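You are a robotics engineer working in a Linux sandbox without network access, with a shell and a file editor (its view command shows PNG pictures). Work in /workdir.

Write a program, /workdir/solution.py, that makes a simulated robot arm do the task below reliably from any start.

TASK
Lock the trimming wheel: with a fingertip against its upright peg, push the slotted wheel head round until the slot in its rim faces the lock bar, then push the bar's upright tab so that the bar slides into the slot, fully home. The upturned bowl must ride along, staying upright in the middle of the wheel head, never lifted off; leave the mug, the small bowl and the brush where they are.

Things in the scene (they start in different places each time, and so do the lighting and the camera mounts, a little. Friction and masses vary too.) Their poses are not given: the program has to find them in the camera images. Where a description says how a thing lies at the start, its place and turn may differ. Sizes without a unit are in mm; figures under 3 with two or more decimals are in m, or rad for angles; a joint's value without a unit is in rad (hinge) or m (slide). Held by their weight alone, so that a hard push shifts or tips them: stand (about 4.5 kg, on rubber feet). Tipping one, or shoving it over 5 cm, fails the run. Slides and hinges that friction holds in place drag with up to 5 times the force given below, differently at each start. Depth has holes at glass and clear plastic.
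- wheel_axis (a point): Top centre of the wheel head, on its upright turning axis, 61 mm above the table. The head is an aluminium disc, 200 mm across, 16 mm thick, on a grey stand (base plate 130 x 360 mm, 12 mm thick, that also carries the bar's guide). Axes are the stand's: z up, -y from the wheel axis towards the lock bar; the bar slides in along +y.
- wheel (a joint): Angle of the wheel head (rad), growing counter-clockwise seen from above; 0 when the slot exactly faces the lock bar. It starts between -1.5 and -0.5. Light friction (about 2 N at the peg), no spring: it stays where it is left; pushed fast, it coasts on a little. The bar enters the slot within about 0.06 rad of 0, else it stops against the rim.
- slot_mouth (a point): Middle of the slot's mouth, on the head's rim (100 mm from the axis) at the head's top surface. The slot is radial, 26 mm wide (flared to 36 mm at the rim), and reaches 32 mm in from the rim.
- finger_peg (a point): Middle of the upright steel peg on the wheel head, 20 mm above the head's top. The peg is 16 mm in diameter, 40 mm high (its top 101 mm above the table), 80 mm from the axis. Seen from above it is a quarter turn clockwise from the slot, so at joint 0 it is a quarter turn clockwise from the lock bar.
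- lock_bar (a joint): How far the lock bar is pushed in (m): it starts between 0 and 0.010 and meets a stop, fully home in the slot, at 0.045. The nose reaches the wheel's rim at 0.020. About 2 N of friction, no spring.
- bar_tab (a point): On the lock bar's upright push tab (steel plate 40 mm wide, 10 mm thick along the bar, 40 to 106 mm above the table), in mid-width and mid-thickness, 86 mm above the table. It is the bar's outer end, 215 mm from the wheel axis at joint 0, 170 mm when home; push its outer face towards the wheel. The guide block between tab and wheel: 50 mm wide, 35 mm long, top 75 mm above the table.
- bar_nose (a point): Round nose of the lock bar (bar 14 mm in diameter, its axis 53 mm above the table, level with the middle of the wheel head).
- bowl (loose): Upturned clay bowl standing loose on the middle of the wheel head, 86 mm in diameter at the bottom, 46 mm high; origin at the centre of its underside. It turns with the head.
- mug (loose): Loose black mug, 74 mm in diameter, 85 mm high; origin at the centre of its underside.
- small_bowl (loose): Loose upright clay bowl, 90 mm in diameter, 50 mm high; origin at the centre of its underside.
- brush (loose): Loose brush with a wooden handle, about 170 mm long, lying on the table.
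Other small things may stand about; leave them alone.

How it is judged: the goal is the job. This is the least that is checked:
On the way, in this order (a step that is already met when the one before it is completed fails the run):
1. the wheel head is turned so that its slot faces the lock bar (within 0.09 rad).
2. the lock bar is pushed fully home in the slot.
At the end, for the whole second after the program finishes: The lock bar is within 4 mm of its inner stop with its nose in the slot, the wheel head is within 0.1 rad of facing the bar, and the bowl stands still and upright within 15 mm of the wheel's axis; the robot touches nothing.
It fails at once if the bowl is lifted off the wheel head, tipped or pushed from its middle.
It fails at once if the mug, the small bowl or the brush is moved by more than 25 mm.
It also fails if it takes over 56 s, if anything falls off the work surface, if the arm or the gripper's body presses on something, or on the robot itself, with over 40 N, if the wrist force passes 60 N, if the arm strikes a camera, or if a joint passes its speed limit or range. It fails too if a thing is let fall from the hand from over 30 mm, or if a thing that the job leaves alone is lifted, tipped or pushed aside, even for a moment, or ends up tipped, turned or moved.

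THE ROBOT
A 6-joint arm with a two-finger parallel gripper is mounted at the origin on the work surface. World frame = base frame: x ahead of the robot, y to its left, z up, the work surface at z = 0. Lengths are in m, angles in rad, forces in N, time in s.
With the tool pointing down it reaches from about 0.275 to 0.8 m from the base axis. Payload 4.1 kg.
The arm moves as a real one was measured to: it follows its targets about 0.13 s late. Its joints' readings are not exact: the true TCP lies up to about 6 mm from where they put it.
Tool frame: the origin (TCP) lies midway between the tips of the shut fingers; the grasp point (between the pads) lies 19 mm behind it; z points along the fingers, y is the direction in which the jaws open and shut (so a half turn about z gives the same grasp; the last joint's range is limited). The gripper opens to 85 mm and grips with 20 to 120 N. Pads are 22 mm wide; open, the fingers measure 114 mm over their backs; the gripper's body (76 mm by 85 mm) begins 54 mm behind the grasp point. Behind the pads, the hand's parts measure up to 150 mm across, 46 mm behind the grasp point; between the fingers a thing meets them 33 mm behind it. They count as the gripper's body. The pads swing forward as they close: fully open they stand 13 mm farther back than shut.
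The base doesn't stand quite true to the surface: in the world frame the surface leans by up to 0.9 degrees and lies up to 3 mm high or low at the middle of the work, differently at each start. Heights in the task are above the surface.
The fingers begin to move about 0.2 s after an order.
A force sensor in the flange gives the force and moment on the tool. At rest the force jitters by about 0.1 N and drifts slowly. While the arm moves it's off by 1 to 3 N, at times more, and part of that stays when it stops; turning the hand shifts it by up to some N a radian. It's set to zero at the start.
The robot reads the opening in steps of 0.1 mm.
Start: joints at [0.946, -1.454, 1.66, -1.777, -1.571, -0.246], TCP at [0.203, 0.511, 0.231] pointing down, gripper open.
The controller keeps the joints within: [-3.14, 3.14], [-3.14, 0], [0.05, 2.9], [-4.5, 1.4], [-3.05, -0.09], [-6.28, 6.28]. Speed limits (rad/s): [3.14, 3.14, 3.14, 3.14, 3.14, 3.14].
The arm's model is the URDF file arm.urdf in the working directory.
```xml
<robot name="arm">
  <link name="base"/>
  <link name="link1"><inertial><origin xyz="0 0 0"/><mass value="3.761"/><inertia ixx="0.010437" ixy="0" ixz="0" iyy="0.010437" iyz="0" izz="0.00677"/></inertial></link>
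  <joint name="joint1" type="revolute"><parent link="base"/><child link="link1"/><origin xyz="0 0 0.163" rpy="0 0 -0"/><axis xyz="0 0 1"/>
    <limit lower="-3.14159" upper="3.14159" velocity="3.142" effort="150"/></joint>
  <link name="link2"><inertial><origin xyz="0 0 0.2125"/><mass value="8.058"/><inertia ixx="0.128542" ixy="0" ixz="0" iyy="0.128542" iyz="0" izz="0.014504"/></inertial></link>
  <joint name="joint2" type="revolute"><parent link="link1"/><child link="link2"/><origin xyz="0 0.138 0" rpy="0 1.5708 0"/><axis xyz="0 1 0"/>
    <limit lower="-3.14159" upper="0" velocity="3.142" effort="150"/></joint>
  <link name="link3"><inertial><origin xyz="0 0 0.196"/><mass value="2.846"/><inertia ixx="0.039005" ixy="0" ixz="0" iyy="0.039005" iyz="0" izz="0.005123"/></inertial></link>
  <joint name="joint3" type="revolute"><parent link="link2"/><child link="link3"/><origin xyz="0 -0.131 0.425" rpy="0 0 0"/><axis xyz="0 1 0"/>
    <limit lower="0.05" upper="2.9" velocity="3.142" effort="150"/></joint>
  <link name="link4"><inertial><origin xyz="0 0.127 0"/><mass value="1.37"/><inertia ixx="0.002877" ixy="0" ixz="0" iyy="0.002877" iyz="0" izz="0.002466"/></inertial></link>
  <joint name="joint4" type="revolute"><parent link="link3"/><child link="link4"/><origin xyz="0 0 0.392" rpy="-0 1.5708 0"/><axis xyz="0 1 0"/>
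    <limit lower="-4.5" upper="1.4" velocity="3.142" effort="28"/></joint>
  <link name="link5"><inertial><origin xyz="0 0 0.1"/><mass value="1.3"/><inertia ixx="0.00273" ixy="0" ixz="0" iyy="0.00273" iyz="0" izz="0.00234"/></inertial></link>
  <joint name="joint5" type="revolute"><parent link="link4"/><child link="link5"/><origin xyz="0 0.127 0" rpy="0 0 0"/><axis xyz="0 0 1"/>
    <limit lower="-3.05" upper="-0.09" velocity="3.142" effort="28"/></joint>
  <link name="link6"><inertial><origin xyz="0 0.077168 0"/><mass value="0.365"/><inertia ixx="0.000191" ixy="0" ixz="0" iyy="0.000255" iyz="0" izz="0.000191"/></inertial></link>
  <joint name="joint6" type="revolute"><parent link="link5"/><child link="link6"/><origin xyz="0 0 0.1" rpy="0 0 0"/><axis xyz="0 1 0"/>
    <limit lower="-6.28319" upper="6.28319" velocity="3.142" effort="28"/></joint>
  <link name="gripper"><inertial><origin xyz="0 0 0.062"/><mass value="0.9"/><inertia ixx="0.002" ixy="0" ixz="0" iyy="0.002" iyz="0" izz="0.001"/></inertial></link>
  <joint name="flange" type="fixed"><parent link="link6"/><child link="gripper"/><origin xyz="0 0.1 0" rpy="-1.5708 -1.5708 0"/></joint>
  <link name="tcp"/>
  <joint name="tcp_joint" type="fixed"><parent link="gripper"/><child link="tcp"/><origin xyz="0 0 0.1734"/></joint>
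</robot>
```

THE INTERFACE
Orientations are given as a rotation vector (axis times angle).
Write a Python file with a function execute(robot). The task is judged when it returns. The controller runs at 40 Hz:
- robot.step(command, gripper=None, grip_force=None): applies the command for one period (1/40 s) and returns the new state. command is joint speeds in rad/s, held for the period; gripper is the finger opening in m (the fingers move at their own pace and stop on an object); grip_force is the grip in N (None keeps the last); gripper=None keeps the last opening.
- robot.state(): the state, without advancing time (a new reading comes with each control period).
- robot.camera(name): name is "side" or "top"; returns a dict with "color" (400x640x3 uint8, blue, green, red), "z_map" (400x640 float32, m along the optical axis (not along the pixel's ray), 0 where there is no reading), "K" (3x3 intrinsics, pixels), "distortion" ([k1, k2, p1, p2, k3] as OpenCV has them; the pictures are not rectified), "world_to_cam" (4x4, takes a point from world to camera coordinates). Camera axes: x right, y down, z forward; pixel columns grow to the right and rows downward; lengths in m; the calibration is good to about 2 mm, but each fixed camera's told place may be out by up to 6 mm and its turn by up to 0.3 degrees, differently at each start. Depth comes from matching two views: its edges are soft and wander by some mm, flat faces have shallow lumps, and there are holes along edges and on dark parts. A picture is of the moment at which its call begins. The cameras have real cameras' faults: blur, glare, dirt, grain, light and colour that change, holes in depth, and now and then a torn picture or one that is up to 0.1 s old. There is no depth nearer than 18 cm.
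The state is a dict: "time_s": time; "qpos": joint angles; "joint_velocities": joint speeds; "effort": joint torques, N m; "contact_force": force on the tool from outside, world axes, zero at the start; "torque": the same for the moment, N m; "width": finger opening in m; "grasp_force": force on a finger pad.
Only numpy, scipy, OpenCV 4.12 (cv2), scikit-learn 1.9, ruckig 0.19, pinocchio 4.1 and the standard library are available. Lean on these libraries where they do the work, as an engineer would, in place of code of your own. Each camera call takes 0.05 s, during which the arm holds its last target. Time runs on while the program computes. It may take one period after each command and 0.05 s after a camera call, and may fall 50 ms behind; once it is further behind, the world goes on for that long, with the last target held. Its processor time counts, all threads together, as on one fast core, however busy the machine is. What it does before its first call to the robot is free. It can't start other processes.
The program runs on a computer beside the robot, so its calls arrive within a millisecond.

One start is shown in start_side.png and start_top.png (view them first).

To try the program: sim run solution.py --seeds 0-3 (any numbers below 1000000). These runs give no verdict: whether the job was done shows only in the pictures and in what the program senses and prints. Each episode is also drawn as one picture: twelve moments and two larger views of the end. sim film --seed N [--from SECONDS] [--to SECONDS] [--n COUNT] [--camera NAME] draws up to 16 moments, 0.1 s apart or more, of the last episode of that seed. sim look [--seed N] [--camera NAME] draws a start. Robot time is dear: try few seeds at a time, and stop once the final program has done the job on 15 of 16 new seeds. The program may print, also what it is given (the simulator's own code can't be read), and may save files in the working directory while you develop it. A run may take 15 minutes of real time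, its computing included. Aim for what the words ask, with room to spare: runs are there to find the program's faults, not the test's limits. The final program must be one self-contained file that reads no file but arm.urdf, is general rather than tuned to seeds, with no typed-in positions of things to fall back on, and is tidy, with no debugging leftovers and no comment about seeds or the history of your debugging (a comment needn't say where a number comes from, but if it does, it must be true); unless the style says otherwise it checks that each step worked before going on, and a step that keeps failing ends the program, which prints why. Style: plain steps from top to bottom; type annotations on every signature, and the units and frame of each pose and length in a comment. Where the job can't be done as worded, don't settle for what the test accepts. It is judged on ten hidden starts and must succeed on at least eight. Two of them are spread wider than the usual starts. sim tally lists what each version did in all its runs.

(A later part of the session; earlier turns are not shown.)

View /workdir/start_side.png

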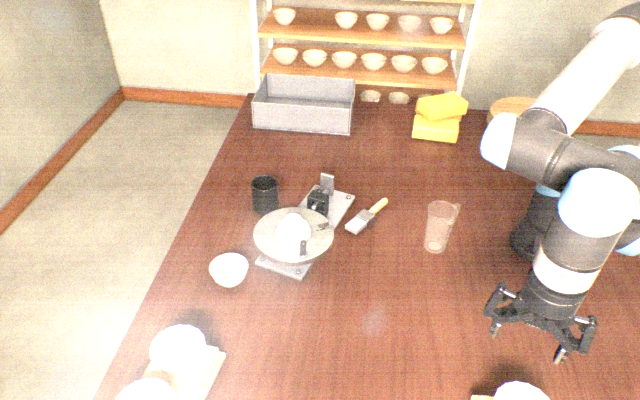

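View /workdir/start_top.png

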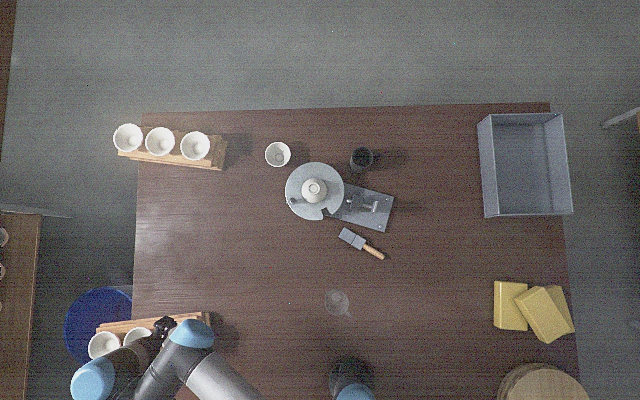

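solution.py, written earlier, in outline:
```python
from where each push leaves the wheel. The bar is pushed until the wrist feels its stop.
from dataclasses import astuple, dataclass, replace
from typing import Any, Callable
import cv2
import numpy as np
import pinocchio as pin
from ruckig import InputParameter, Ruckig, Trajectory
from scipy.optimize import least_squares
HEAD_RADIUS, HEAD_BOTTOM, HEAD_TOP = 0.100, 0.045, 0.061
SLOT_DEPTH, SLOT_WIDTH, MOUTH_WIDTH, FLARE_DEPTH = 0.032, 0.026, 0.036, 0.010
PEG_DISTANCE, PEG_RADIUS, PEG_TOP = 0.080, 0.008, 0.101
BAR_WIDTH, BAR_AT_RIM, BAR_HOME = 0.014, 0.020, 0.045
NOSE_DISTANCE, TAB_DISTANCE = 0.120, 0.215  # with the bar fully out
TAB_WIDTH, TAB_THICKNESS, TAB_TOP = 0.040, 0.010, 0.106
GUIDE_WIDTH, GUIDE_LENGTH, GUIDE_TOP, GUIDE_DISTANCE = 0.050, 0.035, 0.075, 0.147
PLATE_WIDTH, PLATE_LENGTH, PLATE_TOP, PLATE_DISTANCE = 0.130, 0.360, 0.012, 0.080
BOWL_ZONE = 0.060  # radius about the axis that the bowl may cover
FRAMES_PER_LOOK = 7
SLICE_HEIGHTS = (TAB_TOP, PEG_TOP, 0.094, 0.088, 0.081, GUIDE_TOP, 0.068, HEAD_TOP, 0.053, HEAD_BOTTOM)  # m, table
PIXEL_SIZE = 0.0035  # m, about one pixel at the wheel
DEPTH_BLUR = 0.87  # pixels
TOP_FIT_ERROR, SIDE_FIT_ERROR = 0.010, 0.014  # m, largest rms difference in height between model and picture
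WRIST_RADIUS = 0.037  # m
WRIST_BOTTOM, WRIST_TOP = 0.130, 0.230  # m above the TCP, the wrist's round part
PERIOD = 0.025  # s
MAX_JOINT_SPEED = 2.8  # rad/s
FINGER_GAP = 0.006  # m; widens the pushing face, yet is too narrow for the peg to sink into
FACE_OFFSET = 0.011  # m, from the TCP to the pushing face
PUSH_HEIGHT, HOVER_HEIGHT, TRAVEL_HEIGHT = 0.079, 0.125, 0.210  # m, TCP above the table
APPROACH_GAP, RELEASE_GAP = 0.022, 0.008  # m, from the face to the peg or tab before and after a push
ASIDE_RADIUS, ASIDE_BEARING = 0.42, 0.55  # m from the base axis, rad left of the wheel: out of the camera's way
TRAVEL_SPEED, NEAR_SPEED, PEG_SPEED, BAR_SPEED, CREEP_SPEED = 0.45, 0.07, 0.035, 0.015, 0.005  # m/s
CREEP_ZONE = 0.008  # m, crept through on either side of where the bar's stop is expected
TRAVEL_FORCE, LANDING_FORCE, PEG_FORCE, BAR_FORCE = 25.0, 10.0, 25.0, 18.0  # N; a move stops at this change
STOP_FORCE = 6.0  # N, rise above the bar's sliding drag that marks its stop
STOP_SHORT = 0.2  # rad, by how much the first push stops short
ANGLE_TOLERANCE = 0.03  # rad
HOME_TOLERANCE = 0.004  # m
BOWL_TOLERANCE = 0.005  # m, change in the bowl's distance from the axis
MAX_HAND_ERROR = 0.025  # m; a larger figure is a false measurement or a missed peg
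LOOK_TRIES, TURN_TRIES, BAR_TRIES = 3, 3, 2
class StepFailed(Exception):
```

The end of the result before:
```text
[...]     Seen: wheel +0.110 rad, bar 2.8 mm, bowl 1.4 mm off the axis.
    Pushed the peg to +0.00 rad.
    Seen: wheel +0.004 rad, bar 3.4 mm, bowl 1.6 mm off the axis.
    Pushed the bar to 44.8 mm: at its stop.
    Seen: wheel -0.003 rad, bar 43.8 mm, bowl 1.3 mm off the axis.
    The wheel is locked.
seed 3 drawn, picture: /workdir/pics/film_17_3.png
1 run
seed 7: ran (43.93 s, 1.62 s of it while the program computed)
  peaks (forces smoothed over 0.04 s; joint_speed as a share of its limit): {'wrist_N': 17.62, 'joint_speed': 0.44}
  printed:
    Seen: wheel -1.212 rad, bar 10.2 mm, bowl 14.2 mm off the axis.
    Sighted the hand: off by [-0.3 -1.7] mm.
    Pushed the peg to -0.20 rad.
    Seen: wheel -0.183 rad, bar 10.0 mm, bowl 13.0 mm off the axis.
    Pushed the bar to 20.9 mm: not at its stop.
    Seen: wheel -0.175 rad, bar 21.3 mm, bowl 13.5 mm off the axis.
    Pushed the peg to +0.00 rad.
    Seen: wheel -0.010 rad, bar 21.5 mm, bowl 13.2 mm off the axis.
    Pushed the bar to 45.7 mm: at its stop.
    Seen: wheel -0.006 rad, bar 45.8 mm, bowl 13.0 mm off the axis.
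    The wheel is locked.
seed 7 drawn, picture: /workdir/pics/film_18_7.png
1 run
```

```bash
cd /workdir; sim run solution.py --seeds 100-107
```

```bash
cd /workdir; cat > dev/bowl.py <<'E'
import sys,pickle;sys.path.insert(0,'/workdir')
import solution as S,numpy as np
for n in range(6):
    L,P=pickle.load(open(f'/workdir/dev/log_{n}.pkl','rb'));fr=[c for _,c in P if c['K'][0,0]<400];it=iter(fr)
    class R: camera=staticmethod(lambda n:next(it))
    o=[]
    for k in range(len(fr)//7):
        v=S.take_view(R,'top');w=S.refine_wheel(v,S.search_wheel(v),1)
        q=v.points(v.heights)[v.heights>.084]-(w.x,w.y);q=q[np.linalg.norm(q,axis=1)<.06].mean(0)
        o.append((np.round(q@S.rotation_2d(w.heading+w.angle)*1e3,1),np.round([w.x*1e3,w.y*1e3],1)))
    print(n,'bowl in head frame',*[a for a,b in o],'axis moved',np.round(o[-1][1]-o[0][1],1))
E
python dev/bowl.py
```

```text
seed 100: ran (32.9 s, 1.43 s of it while the program computed)
  peaks (forces smoothed over 0.04 s; joint_speed as a share of its limit): {'wrist_N': 11.86, 'joint_speed': 0.42}
  printed:
    Seen: wheel -0.521 rad, bar 6.9 mm, bowl 0.8 mm off the axis.
    Sighted the hand: off by [  2.  -10.1] mm.
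    Pushed the peg to -0.20 rad.
    Seen: wheel -0.215 rad, bar 7.0 mm, bowl 2.1 mm off the axis.
    Pushed the peg to +0.00 rad.
    Seen: wheel -0.008 rad, bar 7.0 mm, bowl 2.3 mm off the axis.
    Pushed the bar to 46.0 mm: at its stop.
    Seen: wheel -0.004 rad, bar 44.7 mm, bowl 2.2 mm off the axis.
    The wheel is locked.
seed 101: ran (35.7 s, 1.32 s of it while the program computed)
  peaks (forces smoothed over 0.04 s; joint_speed as a share of its limit): {'wrist_N': 15.87, 'joint_speed': 0.47}
  printed:
    Seen: wheel -1.187 rad, bar 10.4 mm, bowl 4.9 mm off the axis.
    Sighted the hand: off by [ 2.7 -0.5] mm.
    Pushed the peg to -0.20 rad.
    Seen: wheel -0.218 rad, bar 9.9 mm, bowl 2.0 mm off the axis.
    Pushed the peg to +0.00 rad.
    Seen: wheel -0.008 rad, bar 10.0 mm, bowl 1.1 mm off the axis.
    Pushed the bar to 46.9 mm: at its stop.
    Seen: wheel -0.007 rad, bar 46.3 mm, bowl 1.6 mm off the axis.
    The wheel is locked.
seed 102: ran (34.44 s, 1.39 s of it while the program computed)
  peaks (forces smoothed over 0.04 s; joint_speed as a share of its limit): {'wrist_N': 14.61, 'joint_speed': 0.48}
  printed:
    Seen: wheel -0.809 rad, bar 4.2 mm, bowl 7.3 mm off the axis.
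    Sighted the hand: off by [4.4 2.6] mm.
    Pushed the peg to -0.20 rad.
    Seen: wheel -0.234 rad, bar 4.3 mm, bowl 7.2 mm off the axis.
    Pushed the peg to +0.00 rad.
    Seen: wheel -0.015 rad, bar 4.7 mm, bowl 8.1 mm off the axis.
    Pushed the bar to 47.1 mm: at its stop.
    Seen: wheel -0.013 rad, bar 45.4 mm, bowl 7.4 mm off the axis.
    The wheel is locked.
seed 103: ran (34.08 s, 1.35 s of it while the program computed)
  peaks (forces smoothed over 0.04 s; joint_speed as a share of its limit): {'wrist_N': 13.91, 'joint_speed': 0.51}
  printed:
    Seen: wheel -0.636 rad, bar 1.9 mm, bowl 11.9 mm off the axis.
    Sighted the hand: off by [5.  7.8] mm.
    Pushed the peg to -0.20 rad.
    Seen: wheel -0.239 rad, bar 1.2 mm, bowl 12.7 mm off the axis.
    Pushed the peg to +0.00 rad.
    Seen: wheel -0.005 rad, bar 1.2 mm, bowl 12.2 mm off the axis.
    Pushed the bar to 45.4 mm: at its stop.
    Seen: wheel -0.004 rad, bar 46.8 mm, bowl 11.8 mm off the axis.
    The wheel is locked.
seed 104: ran (34.53 s, 1.08 s of it while the program computed)
  peaks (forces smoothed over 0.04 s; joint_speed as a share of its limit): {'wrist_N': 15.03, 'joint_speed': 0.45}
  printed:
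    Seen: wheel -1.115 rad, bar 9.4 mm, bowl 3.7 mm off the axis.
    Sighted the hand: off by [-2.6  0.9] mm.
    Pushed the peg to -0.20 rad.
    Seen: wheel -0.198 rad, bar 9.8 mm, bowl 5.7 mm off the axis.
    Pushed the peg to +0.00 rad.
    Seen: wheel -0.001 rad, bar 10.1 mm, bowl 5.8 mm off the axis.
    Pushed the bar to 45.5 mm: at its stop.
    Seen: wheel -0.006 rad, bar 47.0 mm, bowl 6.0 mm off the axis.
    The wheel is locked.
seed 105: ran (34.27 s, 1.17 s of it while the program computed)
  peaks (forces smoothed over 0.04 s; joint_speed as a share of its limit): {'wrist_N': 14.63, 'joint_speed': 0.46}
  printed:
    Seen: wheel -1.106 rad, bar 3.3 mm, bowl 12.3 mm off the axis.
    Sighted the hand: off by [8.1 6.9] mm.
    Pushed the peg to -0.20 rad.
    Seen: wheel -0.220 rad, bar 3.7 mm, bowl 11.4 mm off the axis.
    Pushed the peg to +0.00 rad.
    Seen: wheel -0.009 rad, bar 3.8 mm, bowl 10.9 mm off the axis.
    Pushed the bar to 46.9 mm: at its stop.
    Seen: wheel -0.005 rad, bar 46.2 mm, bowl 11.8 mm off the axis.
    The wheel is locked.
seed 106: ran (33.29 s, 1.39 s of it while the program computed)
  peaks (forces smoothed over 0.04 s; joint_speed as a share of its limit): {'wrist_N': 17.53, 'joint_speed': 0.47}
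  printed:
    Seen: wheel -0.549 rad, bar 0.5 mm, bowl 11.1 mm off the axis.
    Sighted the hand: off by [ 2.  -4.2] mm.
    Pushed the peg to -0.20 rad.
    Seen: wheel -0.221 rad, bar -0.1 mm, bowl 11.2 mm off the axis.
    Pushed the peg to +0.00 rad.
    Seen: wheel -0.001 rad, bar 0.2 mm, bowl 11.3 mm off the axis.
    Pushed the bar to 45.9 mm: at its stop.
    Seen: wheel -0.006 rad, bar 44.2 mm, bowl 11.2 mm off the axis.
    The wheel is locked.
seed 107: ran (34.93 s, 1.23 s of it while the program computed)
  peaks (forces smoothed over 0.04 s; joint_speed as a share of its limit): {'wrist_N': 12.9, 'joint_speed': 0.51}
  printed:
    Seen: wheel -0.993 rad, bar 0.5 mm, bowl 9.5 mm off the axis.
    Sighted the hand: off by [ 0.5 -5.7] mm.
    Pushed the peg to -0.20 rad.
    Seen: wheel -0.218 rad, bar 0.9 mm, bowl 9.5 mm off the axis.
    Pushed the peg to +0.00 rad.
    Seen: wheel -0.004 rad, bar 0.3 mm, bowl 9.8 mm off the axis.
    Pushed the bar to 46.2 mm: at its stop.
    Seen: wheel -0.002 rad, bar 45.4 mm, bowl 9.2 mm off the axis.
    The wheel is locked.
seed 100 drawn, picture: /workdir/pics/film_26_100.png
seed 101 drawn, picture: /workdir/pics/film_26_101.png
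seed 102 drawn, picture: /workdir/pics/film_26_102.png
seed 103 drawn, picture: /workdir/pics/film_26_103.png
seed 104 drawn, picture: /workdir/pics/film_26_104.png
seed 105 drawn, picture: /workdir/pics/film_26_105.png
seed 106 drawn, picture: /workdir/pics/film_26_106.png
seed 107 drawn, picture: /workdir/pics/film_26_107.png
8 run
```

```text
0 bowl in head frame [ 3.5 -3.9] [ 2.5 -3. ] [ 3.3 -3.2] [ 3.3 -2.9] axis moved [-0.3 -0.2]
1 bowl in head frame [12.4 -2.3] [11.2  0.4] [11.3 -0. ] [10.5 -0.6] axis moved [-0.3 -0.3]
2 bowl in head frame [-1.2 -3.4] [ 0.1 -2.3] [-0.3 -1.6] [-1.  -1.8] axis moved [-0.1  0.1]
3 bowl in head frame [12.7 -0.6] [13.7 -0.3] [13.4 -0.5] [13.9 -0.1] axis moved [0.  0.2]
4 bowl in head frame [ -1.9 -10.8] [-3.9 -9.2] [-4.3 -9.4] [-3.8 -9.2] axis moved [-0.1 -0.3]
5 bowl in head frame [12.4 -2.3] [11.2 -0.6] [11.7 -0.3] [11.8  0. ] axis moved [-0.5 -0.3]
```

```bash
cd /workdir; sim run solution.py --seeds 108-115; sim tally; python - <<'E'
import cv2,glob,numpy as np
t=[]
for s in range(100,116):
    im=cv2.imread(glob.glob(f'pics/film_*_{s}.png')[0])[675+70:675+300,170:470];im=cv2.resize(im,None,fx=1.6,fy=1.6,interpolation=cv2.INTER_CUBIC);cv2.putText(im,str(s),(5,20),0,.7,(0,255,255),2);t.append(im)
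cv2.imwrite('dev/a.png',np.vstack([np.hstack(t[i:i+4]) for i in range(0,16,4)]))
E
sim film --seed 105 --from 6 --to 30 --n 16
```

View /workdir/dev/a.png

```text
seed 108: ran (36.28 s, 1.31 s of it while the program computed)
  peaks (forces smoothed over 0.04 s; joint_speed as a share of its limit): {'wrist_N': 13.76, 'joint_speed': 0.44}
  printed:
    Seen: wheel -1.266 rad, bar 1.1 mm, bowl 13.5 mm off the axis.
    Sighted the hand: off by [ 3.5 -5.5] mm.
    Pushed the peg to -0.20 rad.
    Seen: wheel -0.233 rad, bar 0.8 mm, bowl 13.0 mm off the axis.
    Pushed the peg to +0.00 rad.
    Seen: wheel -0.003 rad, bar 0.4 mm, bowl 12.8 mm off the axis.
    Pushed the bar to 45.7 mm: at its stop.
    Seen: wheel -0.011 rad, bar 44.5 mm, bowl 13.2 mm off the axis.
    The wheel is locked.
seed 109: ran (34.3 s, 1.3 s of it while the program computed)
  peaks (forces smoothed over 0.04 s; joint_speed as a share of its limit): {'wrist_N': 15.06, 'joint_speed': 0.45}
  printed:
    Seen: wheel -0.896 rad, bar 2.6 mm, bowl 12.8 mm off the axis.
    Sighted the hand: off by [ 0.3 -9.8] mm.
    Pushed the peg to -0.20 rad.
    Seen: wheel -0.205 rad, bar 2.3 mm, bowl 13.7 mm off the axis.
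    Pushed the peg to +0.00 rad.
    Seen: wheel -0.012 rad, bar 2.4 mm, bowl 12.4 mm off the axis.
    Pushed the bar to 46.6 mm: at its stop.
    Seen: wheel -0.004 rad, bar 46.5 mm, bowl 13.1 mm off the axis.
    The wheel is locked.
seed 110: ran (35.39 s, 1.19 s of it while the program computed)
  peaks (forces smoothed over 0.04 s; joint_speed as a share of its limit): {'wrist_N': 15.22, 'joint_speed': 0.45}
  printed:
    Seen: wheel -1.254 rad, bar 10.9 mm, bowl 1.2 mm off the axis.
    Sighted the hand: off by [-8.6 -3. ] mm.
    Pushed the peg to -0.20 rad.
    Seen: wheel -0.234 rad, bar 10.8 mm, bowl 4.4 mm off the axis.
    Pushed the peg to +0.00 rad.
    Seen: wheel -0.001 rad, bar 10.5 mm, bowl 5.6 mm off the axis.
    Pushed the bar to 46.2 mm: at its stop.
    Seen: wheel -0.008 rad, bar 45.5 mm, bowl 5.0 mm off the axis.
    The wheel is locked.
seed 111: ran (34.94 s, 1.34 s of it while the program computed)
  peaks (forces smoothed over 0.04 s; joint_speed as a share of its limit): {'wrist_N': 18.39, 'joint_speed': 0.48}
  printed:
    Seen: wheel -0.724 rad, bar -0.2 mm, bowl 8.9 mm off the axis.
    Sighted the hand: off by [ 0.8 -8.9] mm.
    Pushed the peg to -0.20 rad.
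    Seen: wheel -0.213 rad, bar -1.0 mm, bowl 8.3 mm off the axis.
    Pushed the peg to +0.00 rad.
    Seen: wheel -0.026 rad, bar -0.6 mm, bowl 9.1 mm off the axis.
    Pushed the bar to 47.2 mm: at its stop.
    Seen: wheel -0.015 rad, bar 47.5 mm, bowl 9.6 mm off the axis.
    The wheel is locked.
seed 112: ran (36.07 s, 1.27 s of it while the program computed)
  peaks (forces smoothed over 0.04 s; joint_speed as a share of its limit): {'wrist_N': 18.74, 'joint_speed': 0.41}
  printed:
    Seen: wheel -1.416 rad, bar 2.5 mm, bowl 13.9 mm off the axis.
    Sighted the hand: off by [-1.5  6.2] mm.
    Pushed the peg to -0.20 rad.
    Seen: wheel -0.204 rad, bar 2.2 mm, bowl 12.0 mm off the axis.
    Pushed the peg to +0.00 rad.
    Seen: wheel +0.005 rad, bar 2.6 mm, bowl 11.8 mm off the axis.
    Pushed the bar to 46.0 mm: at its stop.
    Seen: wheel +0.010 rad, bar 44.5 mm, bowl 12.0 mm off the axis.
    The wheel is locked.
seed 113: ran (35.31 s, 1.41 s of it while the program computed)
  peaks (forces smoothed over 0.04 s; joint_speed as a share of its limit): {'wrist_N': 10.76, 'joint_speed': 0.48}
  printed:
    Seen: wheel -1.038 rad, bar 11.7 mm, bowl 12.2 mm off the axis.
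    Sighted the hand: off by [7.7 0.2] mm.
    Pushed the peg to -0.20 rad.
    Seen: wheel -0.221 rad, bar 11.8 mm, bowl 13.7 mm off the axis.
    Pushed the peg to +0.00 rad.
    Seen: wheel -0.020 rad, bar 11.2 mm, bowl 14.2 mm off the axis.
    Pushed the bar to 46.9 mm: at its stop.
    Seen: wheel -0.015 rad, bar 47.2 mm, bowl 14.5 mm off the axis.
    The wheel is locked.
seed 114: ran (35.0 s, 1.4 s of it while the program computed)
  peaks (forces smoothed over 0.04 s; joint_speed as a share of its limit): {'wrist_N': 15.17, 'joint_speed': 0.5}
  printed:
    Seen: wheel -0.897 rad, bar 7.5 mm, bowl 9.4 mm off the axis.
    Sighted the hand: off by [-4.  -6.8] mm.
    Pushed the peg to -0.20 rad.
    Seen: wheel -0.245 rad, bar 7.3 mm, bowl 10.3 mm off the axis.
    Pushed the peg to +0.00 rad.
    Seen: wheel -0.001 rad, bar 7.3 mm, bowl 10.5 mm off the axis.
    Pushed the bar to 48.0 mm: at its stop.
    Seen: wheel +0.007 rad, bar 46.5 mm, bowl 10.3 mm off the axis.
    The wheel is locked.
seed 115: ran (36.84 s, 1.19 s of it while the program computed)
  peaks (forces smoothed over 0.04 s; joint_speed as a share of its limit): {'wrist_N': 13.57, 'joint_speed': 0.48}
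  printed:
    Seen: wheel -1.515 rad, bar 1.6 mm, bowl 10.1 mm off the axis.
    Sighted the hand: off by [0.  1.3] mm.
    Pushed the peg to -0.20 rad.
    Seen: wheel -0.218 rad, bar 1.5 mm, bowl 12.7 mm off the axis.
    Pushed the peg to +0.00 rad.
    Seen: wheel -0.002 rad, bar 1.7 mm, bowl 13.9 mm off the axis.
    Pushed the bar to 46.0 mm: at its stop.
    Seen: wheel +0.003 rad, bar 45.7 mm, bowl 13.2 mm off the axis.
    The wheel is locked.
seed 108 drawn, picture: /workdir/pics/film_34_108.png
seed 109 drawn, picture: /workdir/pics/film_34_109.png
seed 110 drawn, picture: /workdir/pics/film_34_110.png
seed 111 drawn, picture: /workdir/pics/film_34_111.png
seed 112 drawn, picture: /workdir/pics/film_34_112.png
seed 113 drawn, picture: /workdir/pics/film_34_113.png
seed 114 drawn, picture: /workdir/pics/film_34_114.png
seed 115 drawn, picture: /workdir/pics/film_34_115.png
8 run
version 1, dev/cap.py: 8 runs, on seeds 0-7; peak wrist force 0 N, highest fall 0 mm, largest shift of a thing to be left alone 0 mm
version 2, dev/g.py: 1 runs, on seeds 0; peak wrist force 24 N, highest fall 0 mm, largest shift of a thing to be left alone 0 mm
version 3, dev/g.py: 1 runs, on seeds 0; peak wrist force 0 N, highest fall 0 mm, largest shift of a thing to be left alone 0 mm
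version 4, dev/run.py: 2 runs, on seeds 0-1; peak wrist force 17 N, highest fall 0 mm, largest shift of a thing to be left alone 0 mm
version 5, dev/run.py: 4 runs, on seeds 1-2,5-6; peak wrist force 15 N, highest fall 0 mm, largest shift of a thing to be left alone 0 mm
version 6, dev/f1.py: 1 runs, on seeds 3; peak wrist force 18 N, highest fall 0 mm, largest shift of a thing to be left alone 0 mm
version 7, dev/f2.py: 1 runs, on seeds 7; peak wrist force 18 N, highest fall 0 mm, largest shift of a thing to be left alone 0 mm
version 8, solution.py as it stands: 16 runs, on seeds 100-115; peak wrist force 19 N, highest fall 0 mm, largest shift of a thing to be left alone 0 mm
picture: /workdir/pics/part_0_105.png
```

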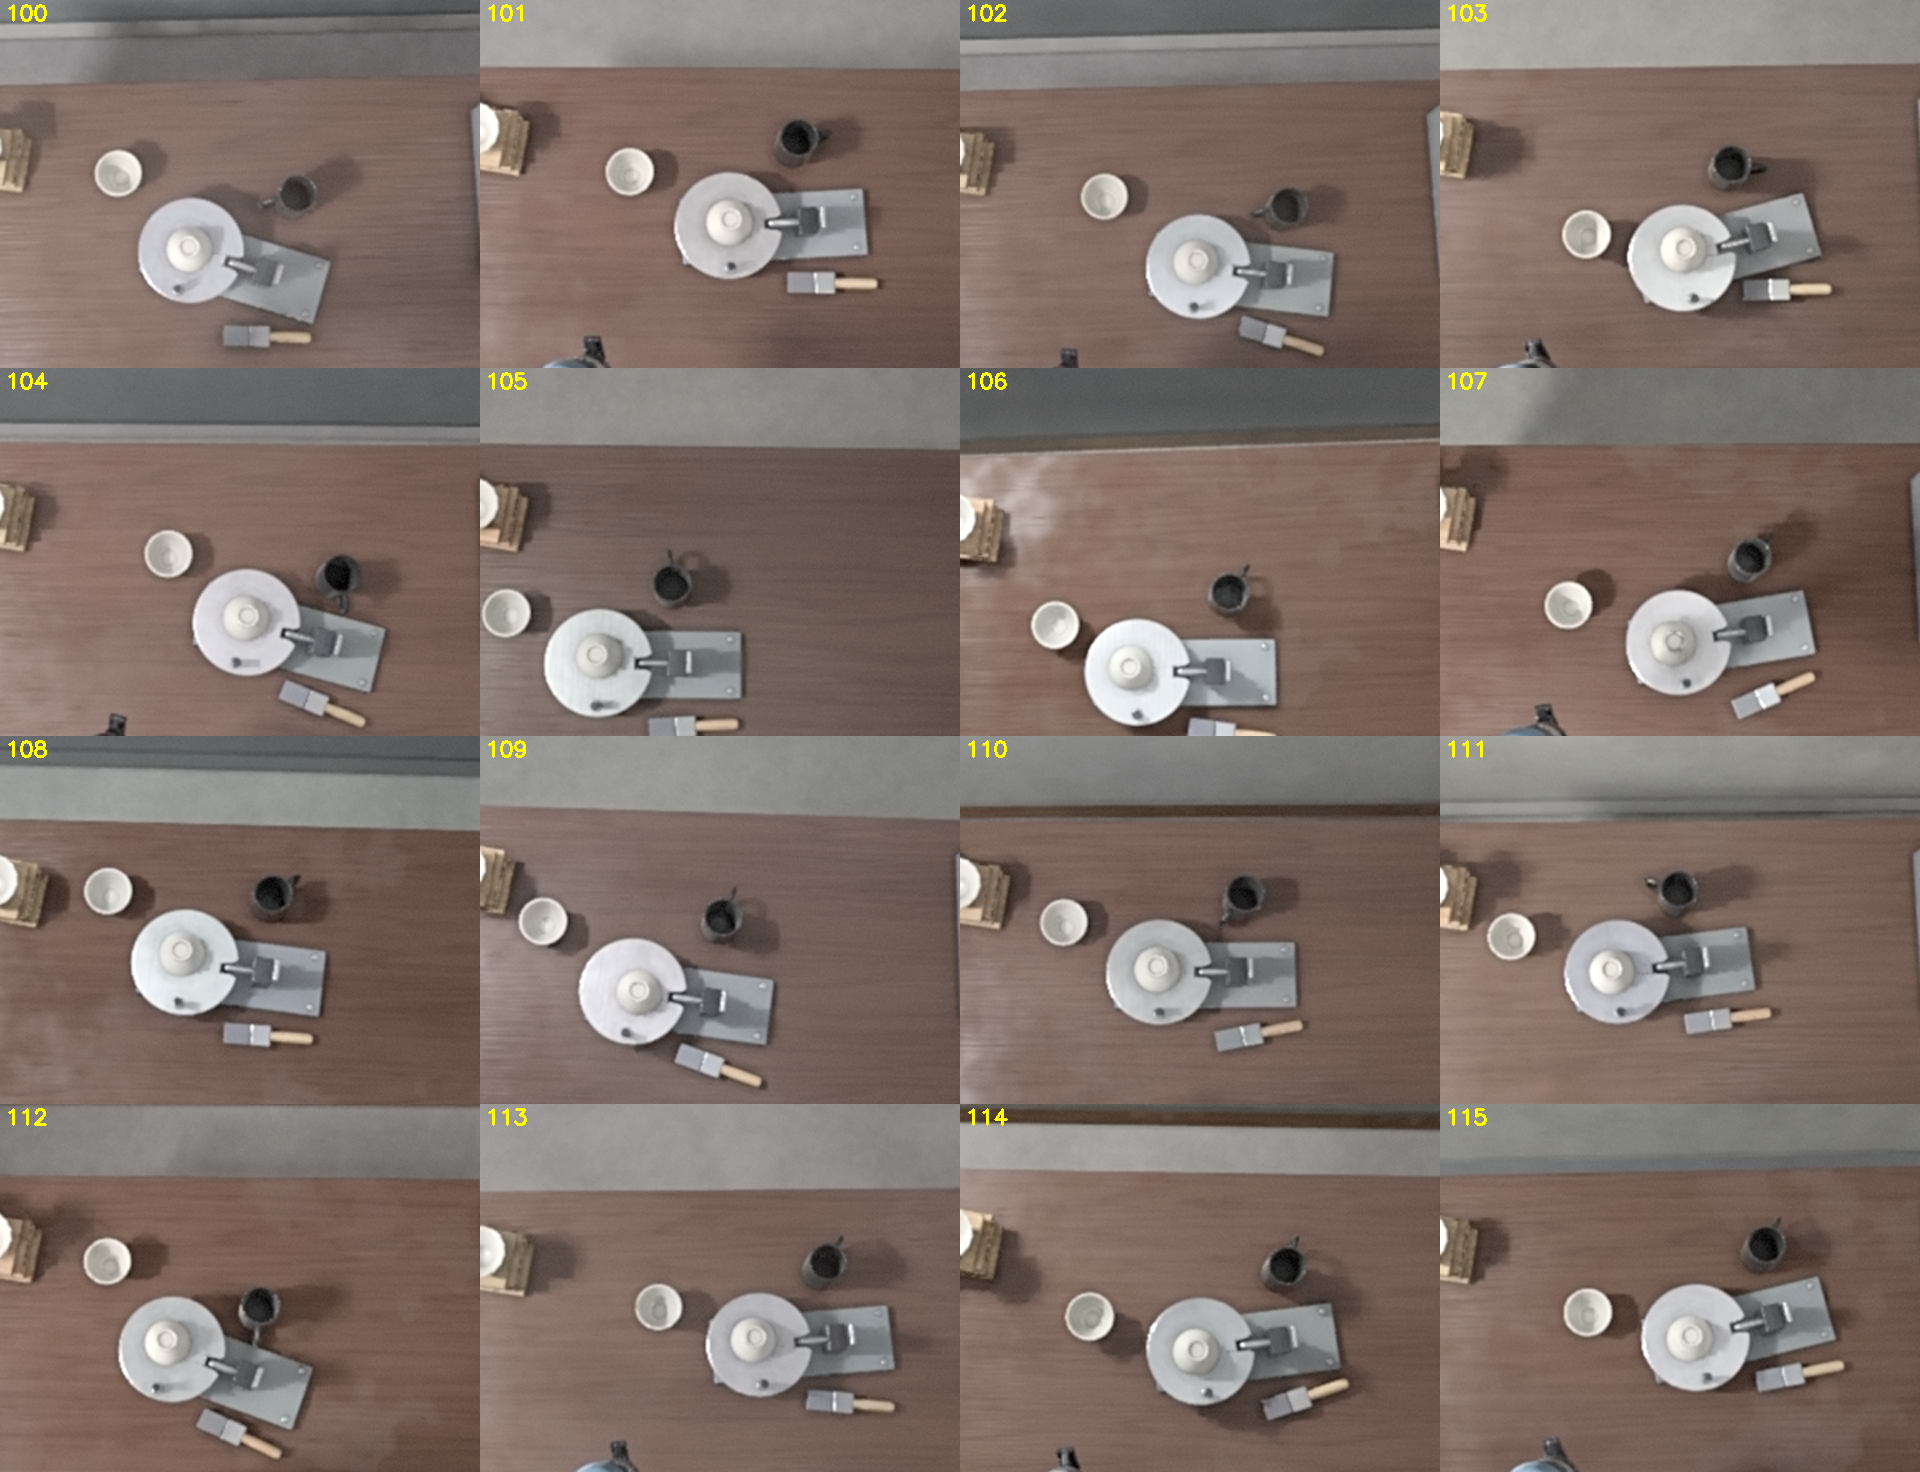

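```bash
cd /workdir; cat > dev/bowl2.py <<'E'
import sys,pickle;sys.path.insert(0,'/workdir')
import solution as S,numpy as np,cv2
rows=[]
for n in (2,4,5):
    L,P=pickle.load(open(f'/workdir/dev/log_{n}.pkl','rb'));fr=[c for _,c in P if c['K'][0,0]<400];row=[]
    for f in (fr[:7],fr[-7:]):
        it=iter(f)
        class R: camera=staticmethod(lambda n:next(it))
        v=S.take_view(R,'top');w=S.refine_wheel(v,S.search_wheel(v),1)
        g=(np.dstack(np.meshgrid(np.arange(-240,240),np.arange(-240,240)))*.00025)@S.rotation_2d(w.heading+w.angle).T+(w.x,w.y)
        T=f[0]['world_to_cam']@v.table_to_world;p=np.dstack([g,np.full((480,480),.107)])@T[:3,:3].T+T[:3,3];u=(p@f[0]['K'].T/p[...,2:]).astype(np.float32)
        im=cv2.remap(np.mean([c['color'] for c in f],0).astype(np.uint8),u[...,0],u[...,1],cv2.INTER_CUBIC)
        for k in range(0,480,40): cv2.line(im,(k,0),(k,480),(0,0,255));cv2.line(im,(0,k),(480,k),(0,0,255))
        row.append(im)
    rows.append(np.vstack(row))
cv2.imwrite('/workdir/dev/a.png',np.hstack(rows))
E
python dev/bowl2.py; sed -n '1,70p' solution.py
```

View /workdir/dev/a.png

View /workdir/pics/part_0_105.png

```text
"""Lock the trimming wheel: turn the head by its peg, then push the lock bar into the slot.

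The wheel is found by fitting a model of it to the top camera's depth. Camera and arm are each some mm
out, so the hand's error is measured: first by seeing wrist and wheel together in the side camera, then
from where each push leaves the wheel. The bar is pushed until the wrist feels its stop.

Units are m, rad, N and s. Frames:
  world  the robot's base frame.
  table  the world frame laid on the work surface as a camera sees it; z is the height above it.
  stand  the table frame moved to the wheel axis and turned so that the bar slides in along +y.
A hand pose is [x, y, z, yaw]: the TCP (m) and the bearing of the tool's x axis (rad), tool pointing down.
The hand's error is [x, y] (m, stand frame): where the hand really goes, less where it is sent.
"""
from dataclasses import astuple, dataclass, replace
from typing import Any, Callable

import cv2
import numpy as np
import pinocchio as pin
from ruckig import InputParameter, Ruckig, Trajectory
from scipy.optimize import least_squares

# The wheel and its lock (m). Tops and bottoms are above the table, distances from the wheel axis.
HEAD_RADIUS, HEAD_BOTTOM, HEAD_TOP = 0.100, 0.045, 0.061
SLOT_DEPTH, SLOT_WIDTH, MOUTH_WIDTH, FLARE_DEPTH = 0.032, 0.026, 0.036, 0.010
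PEG_DISTANCE, PEG_RADIUS, PEG_TOP = 0.080, 0.008, 0.101
BAR_WIDTH, BAR_AT_RIM, BAR_HOME = 0.014, 0.020, 0.045
NOSE_DISTANCE, TAB_DISTANCE = 0.120, 0.215  # with the bar fully out
TAB_WIDTH, TAB_THICKNESS, TAB_TOP = 0.040, 0.010, 0.106
GUIDE_WIDTH, GUIDE_LENGTH, GUIDE_TOP, GUIDE_DISTANCE = 0.050, 0.035, 0.075, 0.147
PLATE_WIDTH, PLATE_LENGTH, PLATE_TOP, PLATE_DISTANCE = 0.130, 0.360, 0.012, 0.080
BOWL_ZONE = 0.060  # radius about the axis that the bowl may cover

# Seeing.
FRAMES_PER_LOOK = 7
SLICE_HEIGHTS = (TAB_TOP, PEG_TOP, 0.094, 0.088, 0.081, GUIDE_TOP, 0.068, HEAD_TOP, 0.053, HEAD_BOTTOM)  # m, table
PIXEL_SIZE = 0.0035  # m, about one pixel at the wheel
DEPTH_BLUR = 0.87  # pixels
TOP_FIT_ERROR, SIDE_FIT_ERROR = 0.010, 0.014  # m, largest rms difference in height between model and picture
WRIST_RADIUS = 0.037  # m
WRIST_BOTTOM, WRIST_TOP = 0.130, 0.230  # m above the TCP, the wrist's round part

# Moving. The pushing face is the flat side of the two fingertips, square to the tool's x axis.
PERIOD = 0.025  # s
MAX_JOINT_SPEED = 2.8  # rad/s
FINGER_GAP = 0.006  # m; widens the pushing face, yet is too narrow for the peg to sink into
FACE_OFFSET = 0.011  # m, from the TCP to the pushing face
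PUSH_HEIGHT, HOVER_HEIGHT, TRAVEL_HEIGHT = 0.079, 0.125, 0.210  # m, TCP above the table
APPROACH_GAP, RELEASE_GAP = 0.022, 0.008  # m, from the face to the peg or tab before and after a push
ASIDE_RADIUS, ASIDE_BEARING = 0.42, 0.55  # m from the base axis, rad left of the wheel: out of the camera's way
TRAVEL_SPEED, NEAR_SPEED, PEG_SPEED, BAR_SPEED, CREEP_SPEED = 0.45, 0.07, 0.035, 0.015, 0.005  # m/s
CREEP_ZONE = 0.008  # m, crept through on either side of where the bar's stop is expected
TRAVEL_FORCE, LANDING_FORCE, PEG_FORCE, BAR_FORCE = 25.0, 10.0, 25.0, 18.0  # N; a move stops at this change
STOP_FORCE = 6.0  # N, rise above the bar's sliding drag that marks its stop

# Deciding.
STOP_SHORT = 0.2  # rad, by how much the first push stops short
ANGLE_TOLERANCE = 0.03  # rad
HOME_TOLERANCE = 0.004  # m
BOWL_TOLERANCE = 0.005  # m, change in the bowl's distance from the axis
MAX_HAND_ERROR = 0.025  # m; a larger figure is a false measurement or a missed peg
LOOK_TRIES, TURN_TRIES, BAR_TRIES = 3, 3, 2


class StepFailed(Exception):
    """A step of the job could not be done."""


@dataclass(frozen=True)
class Wheel:
```

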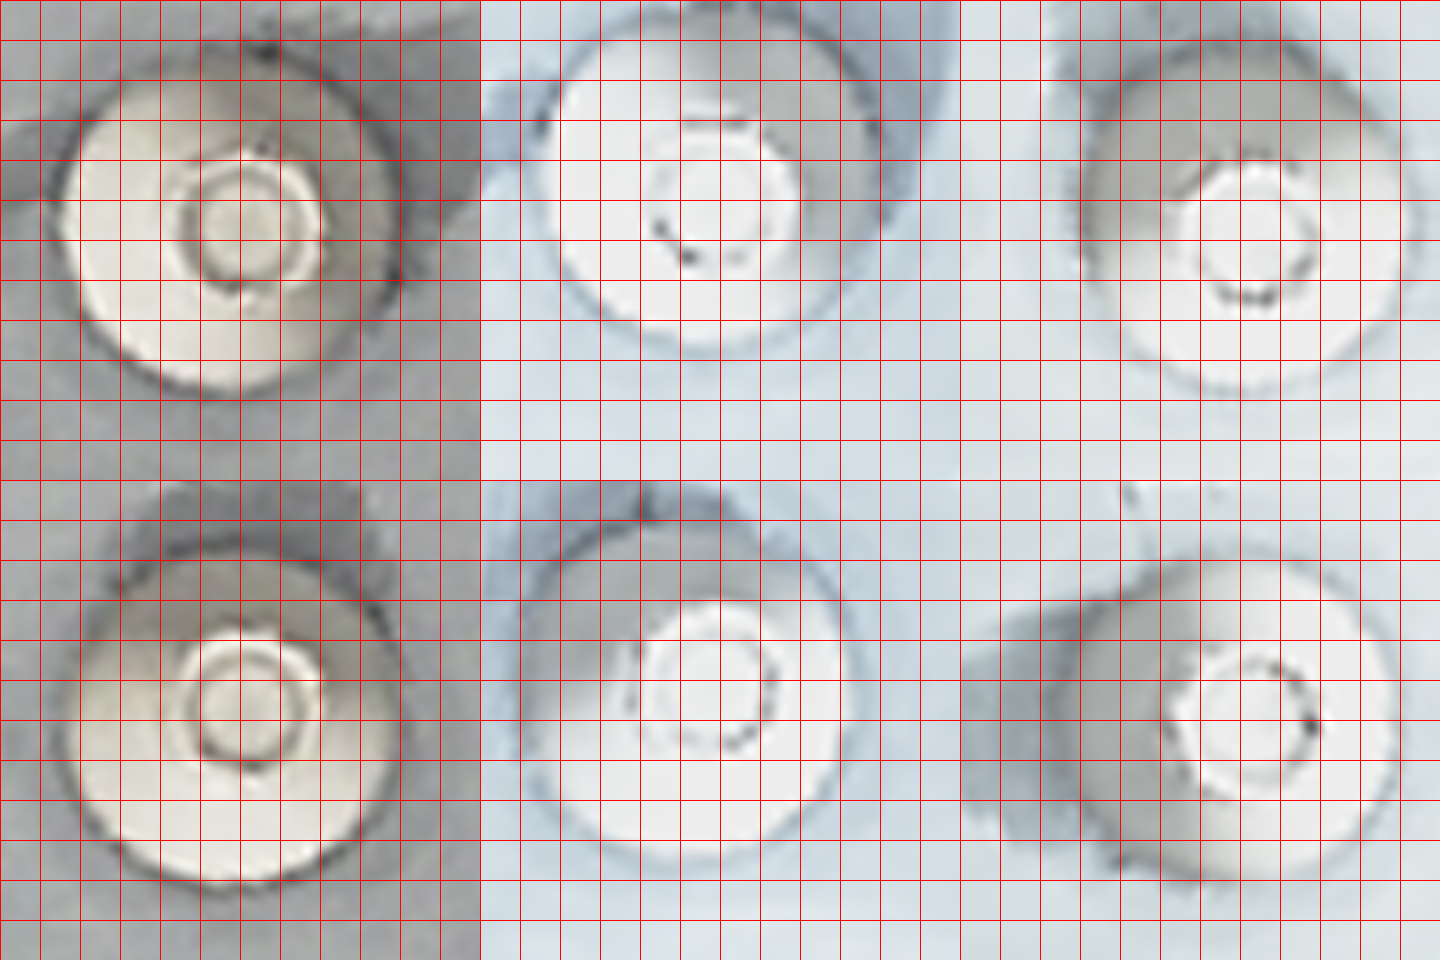

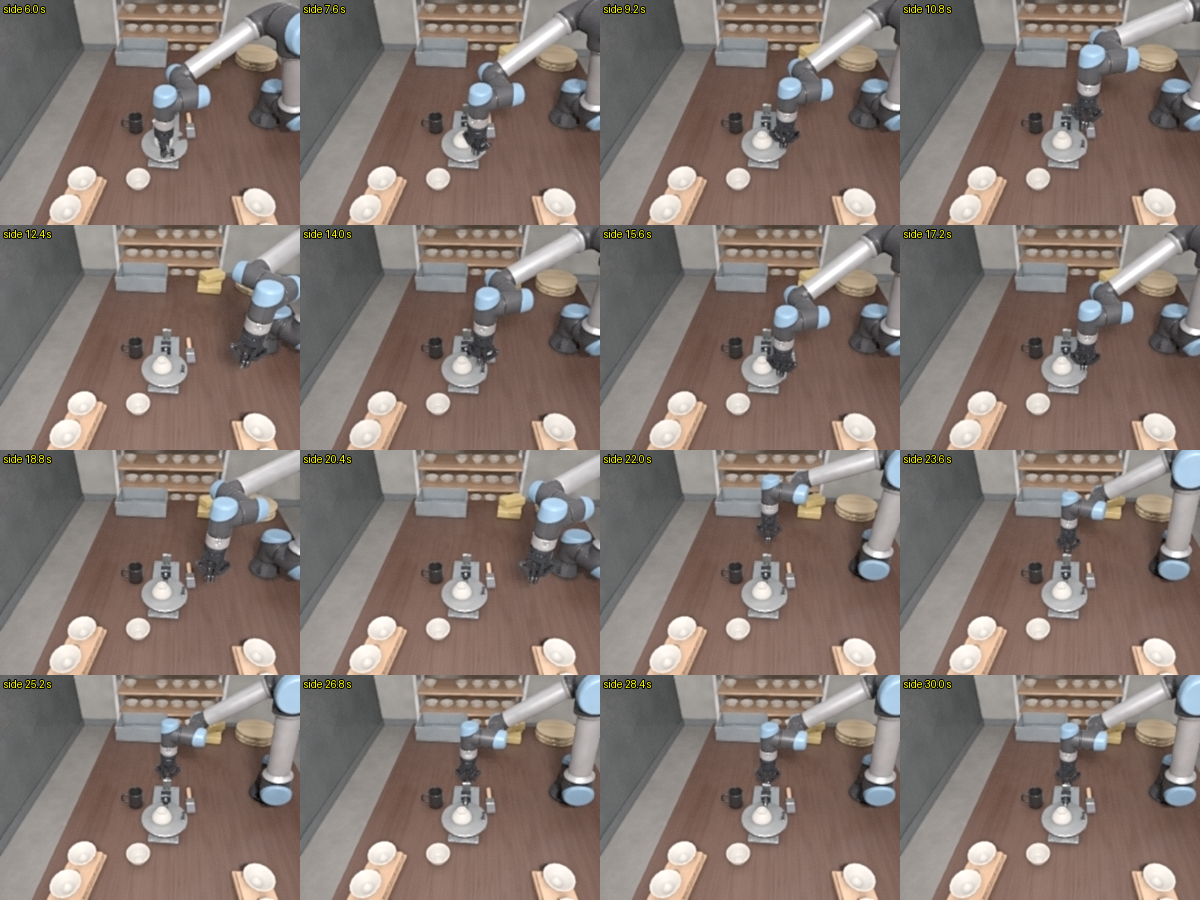

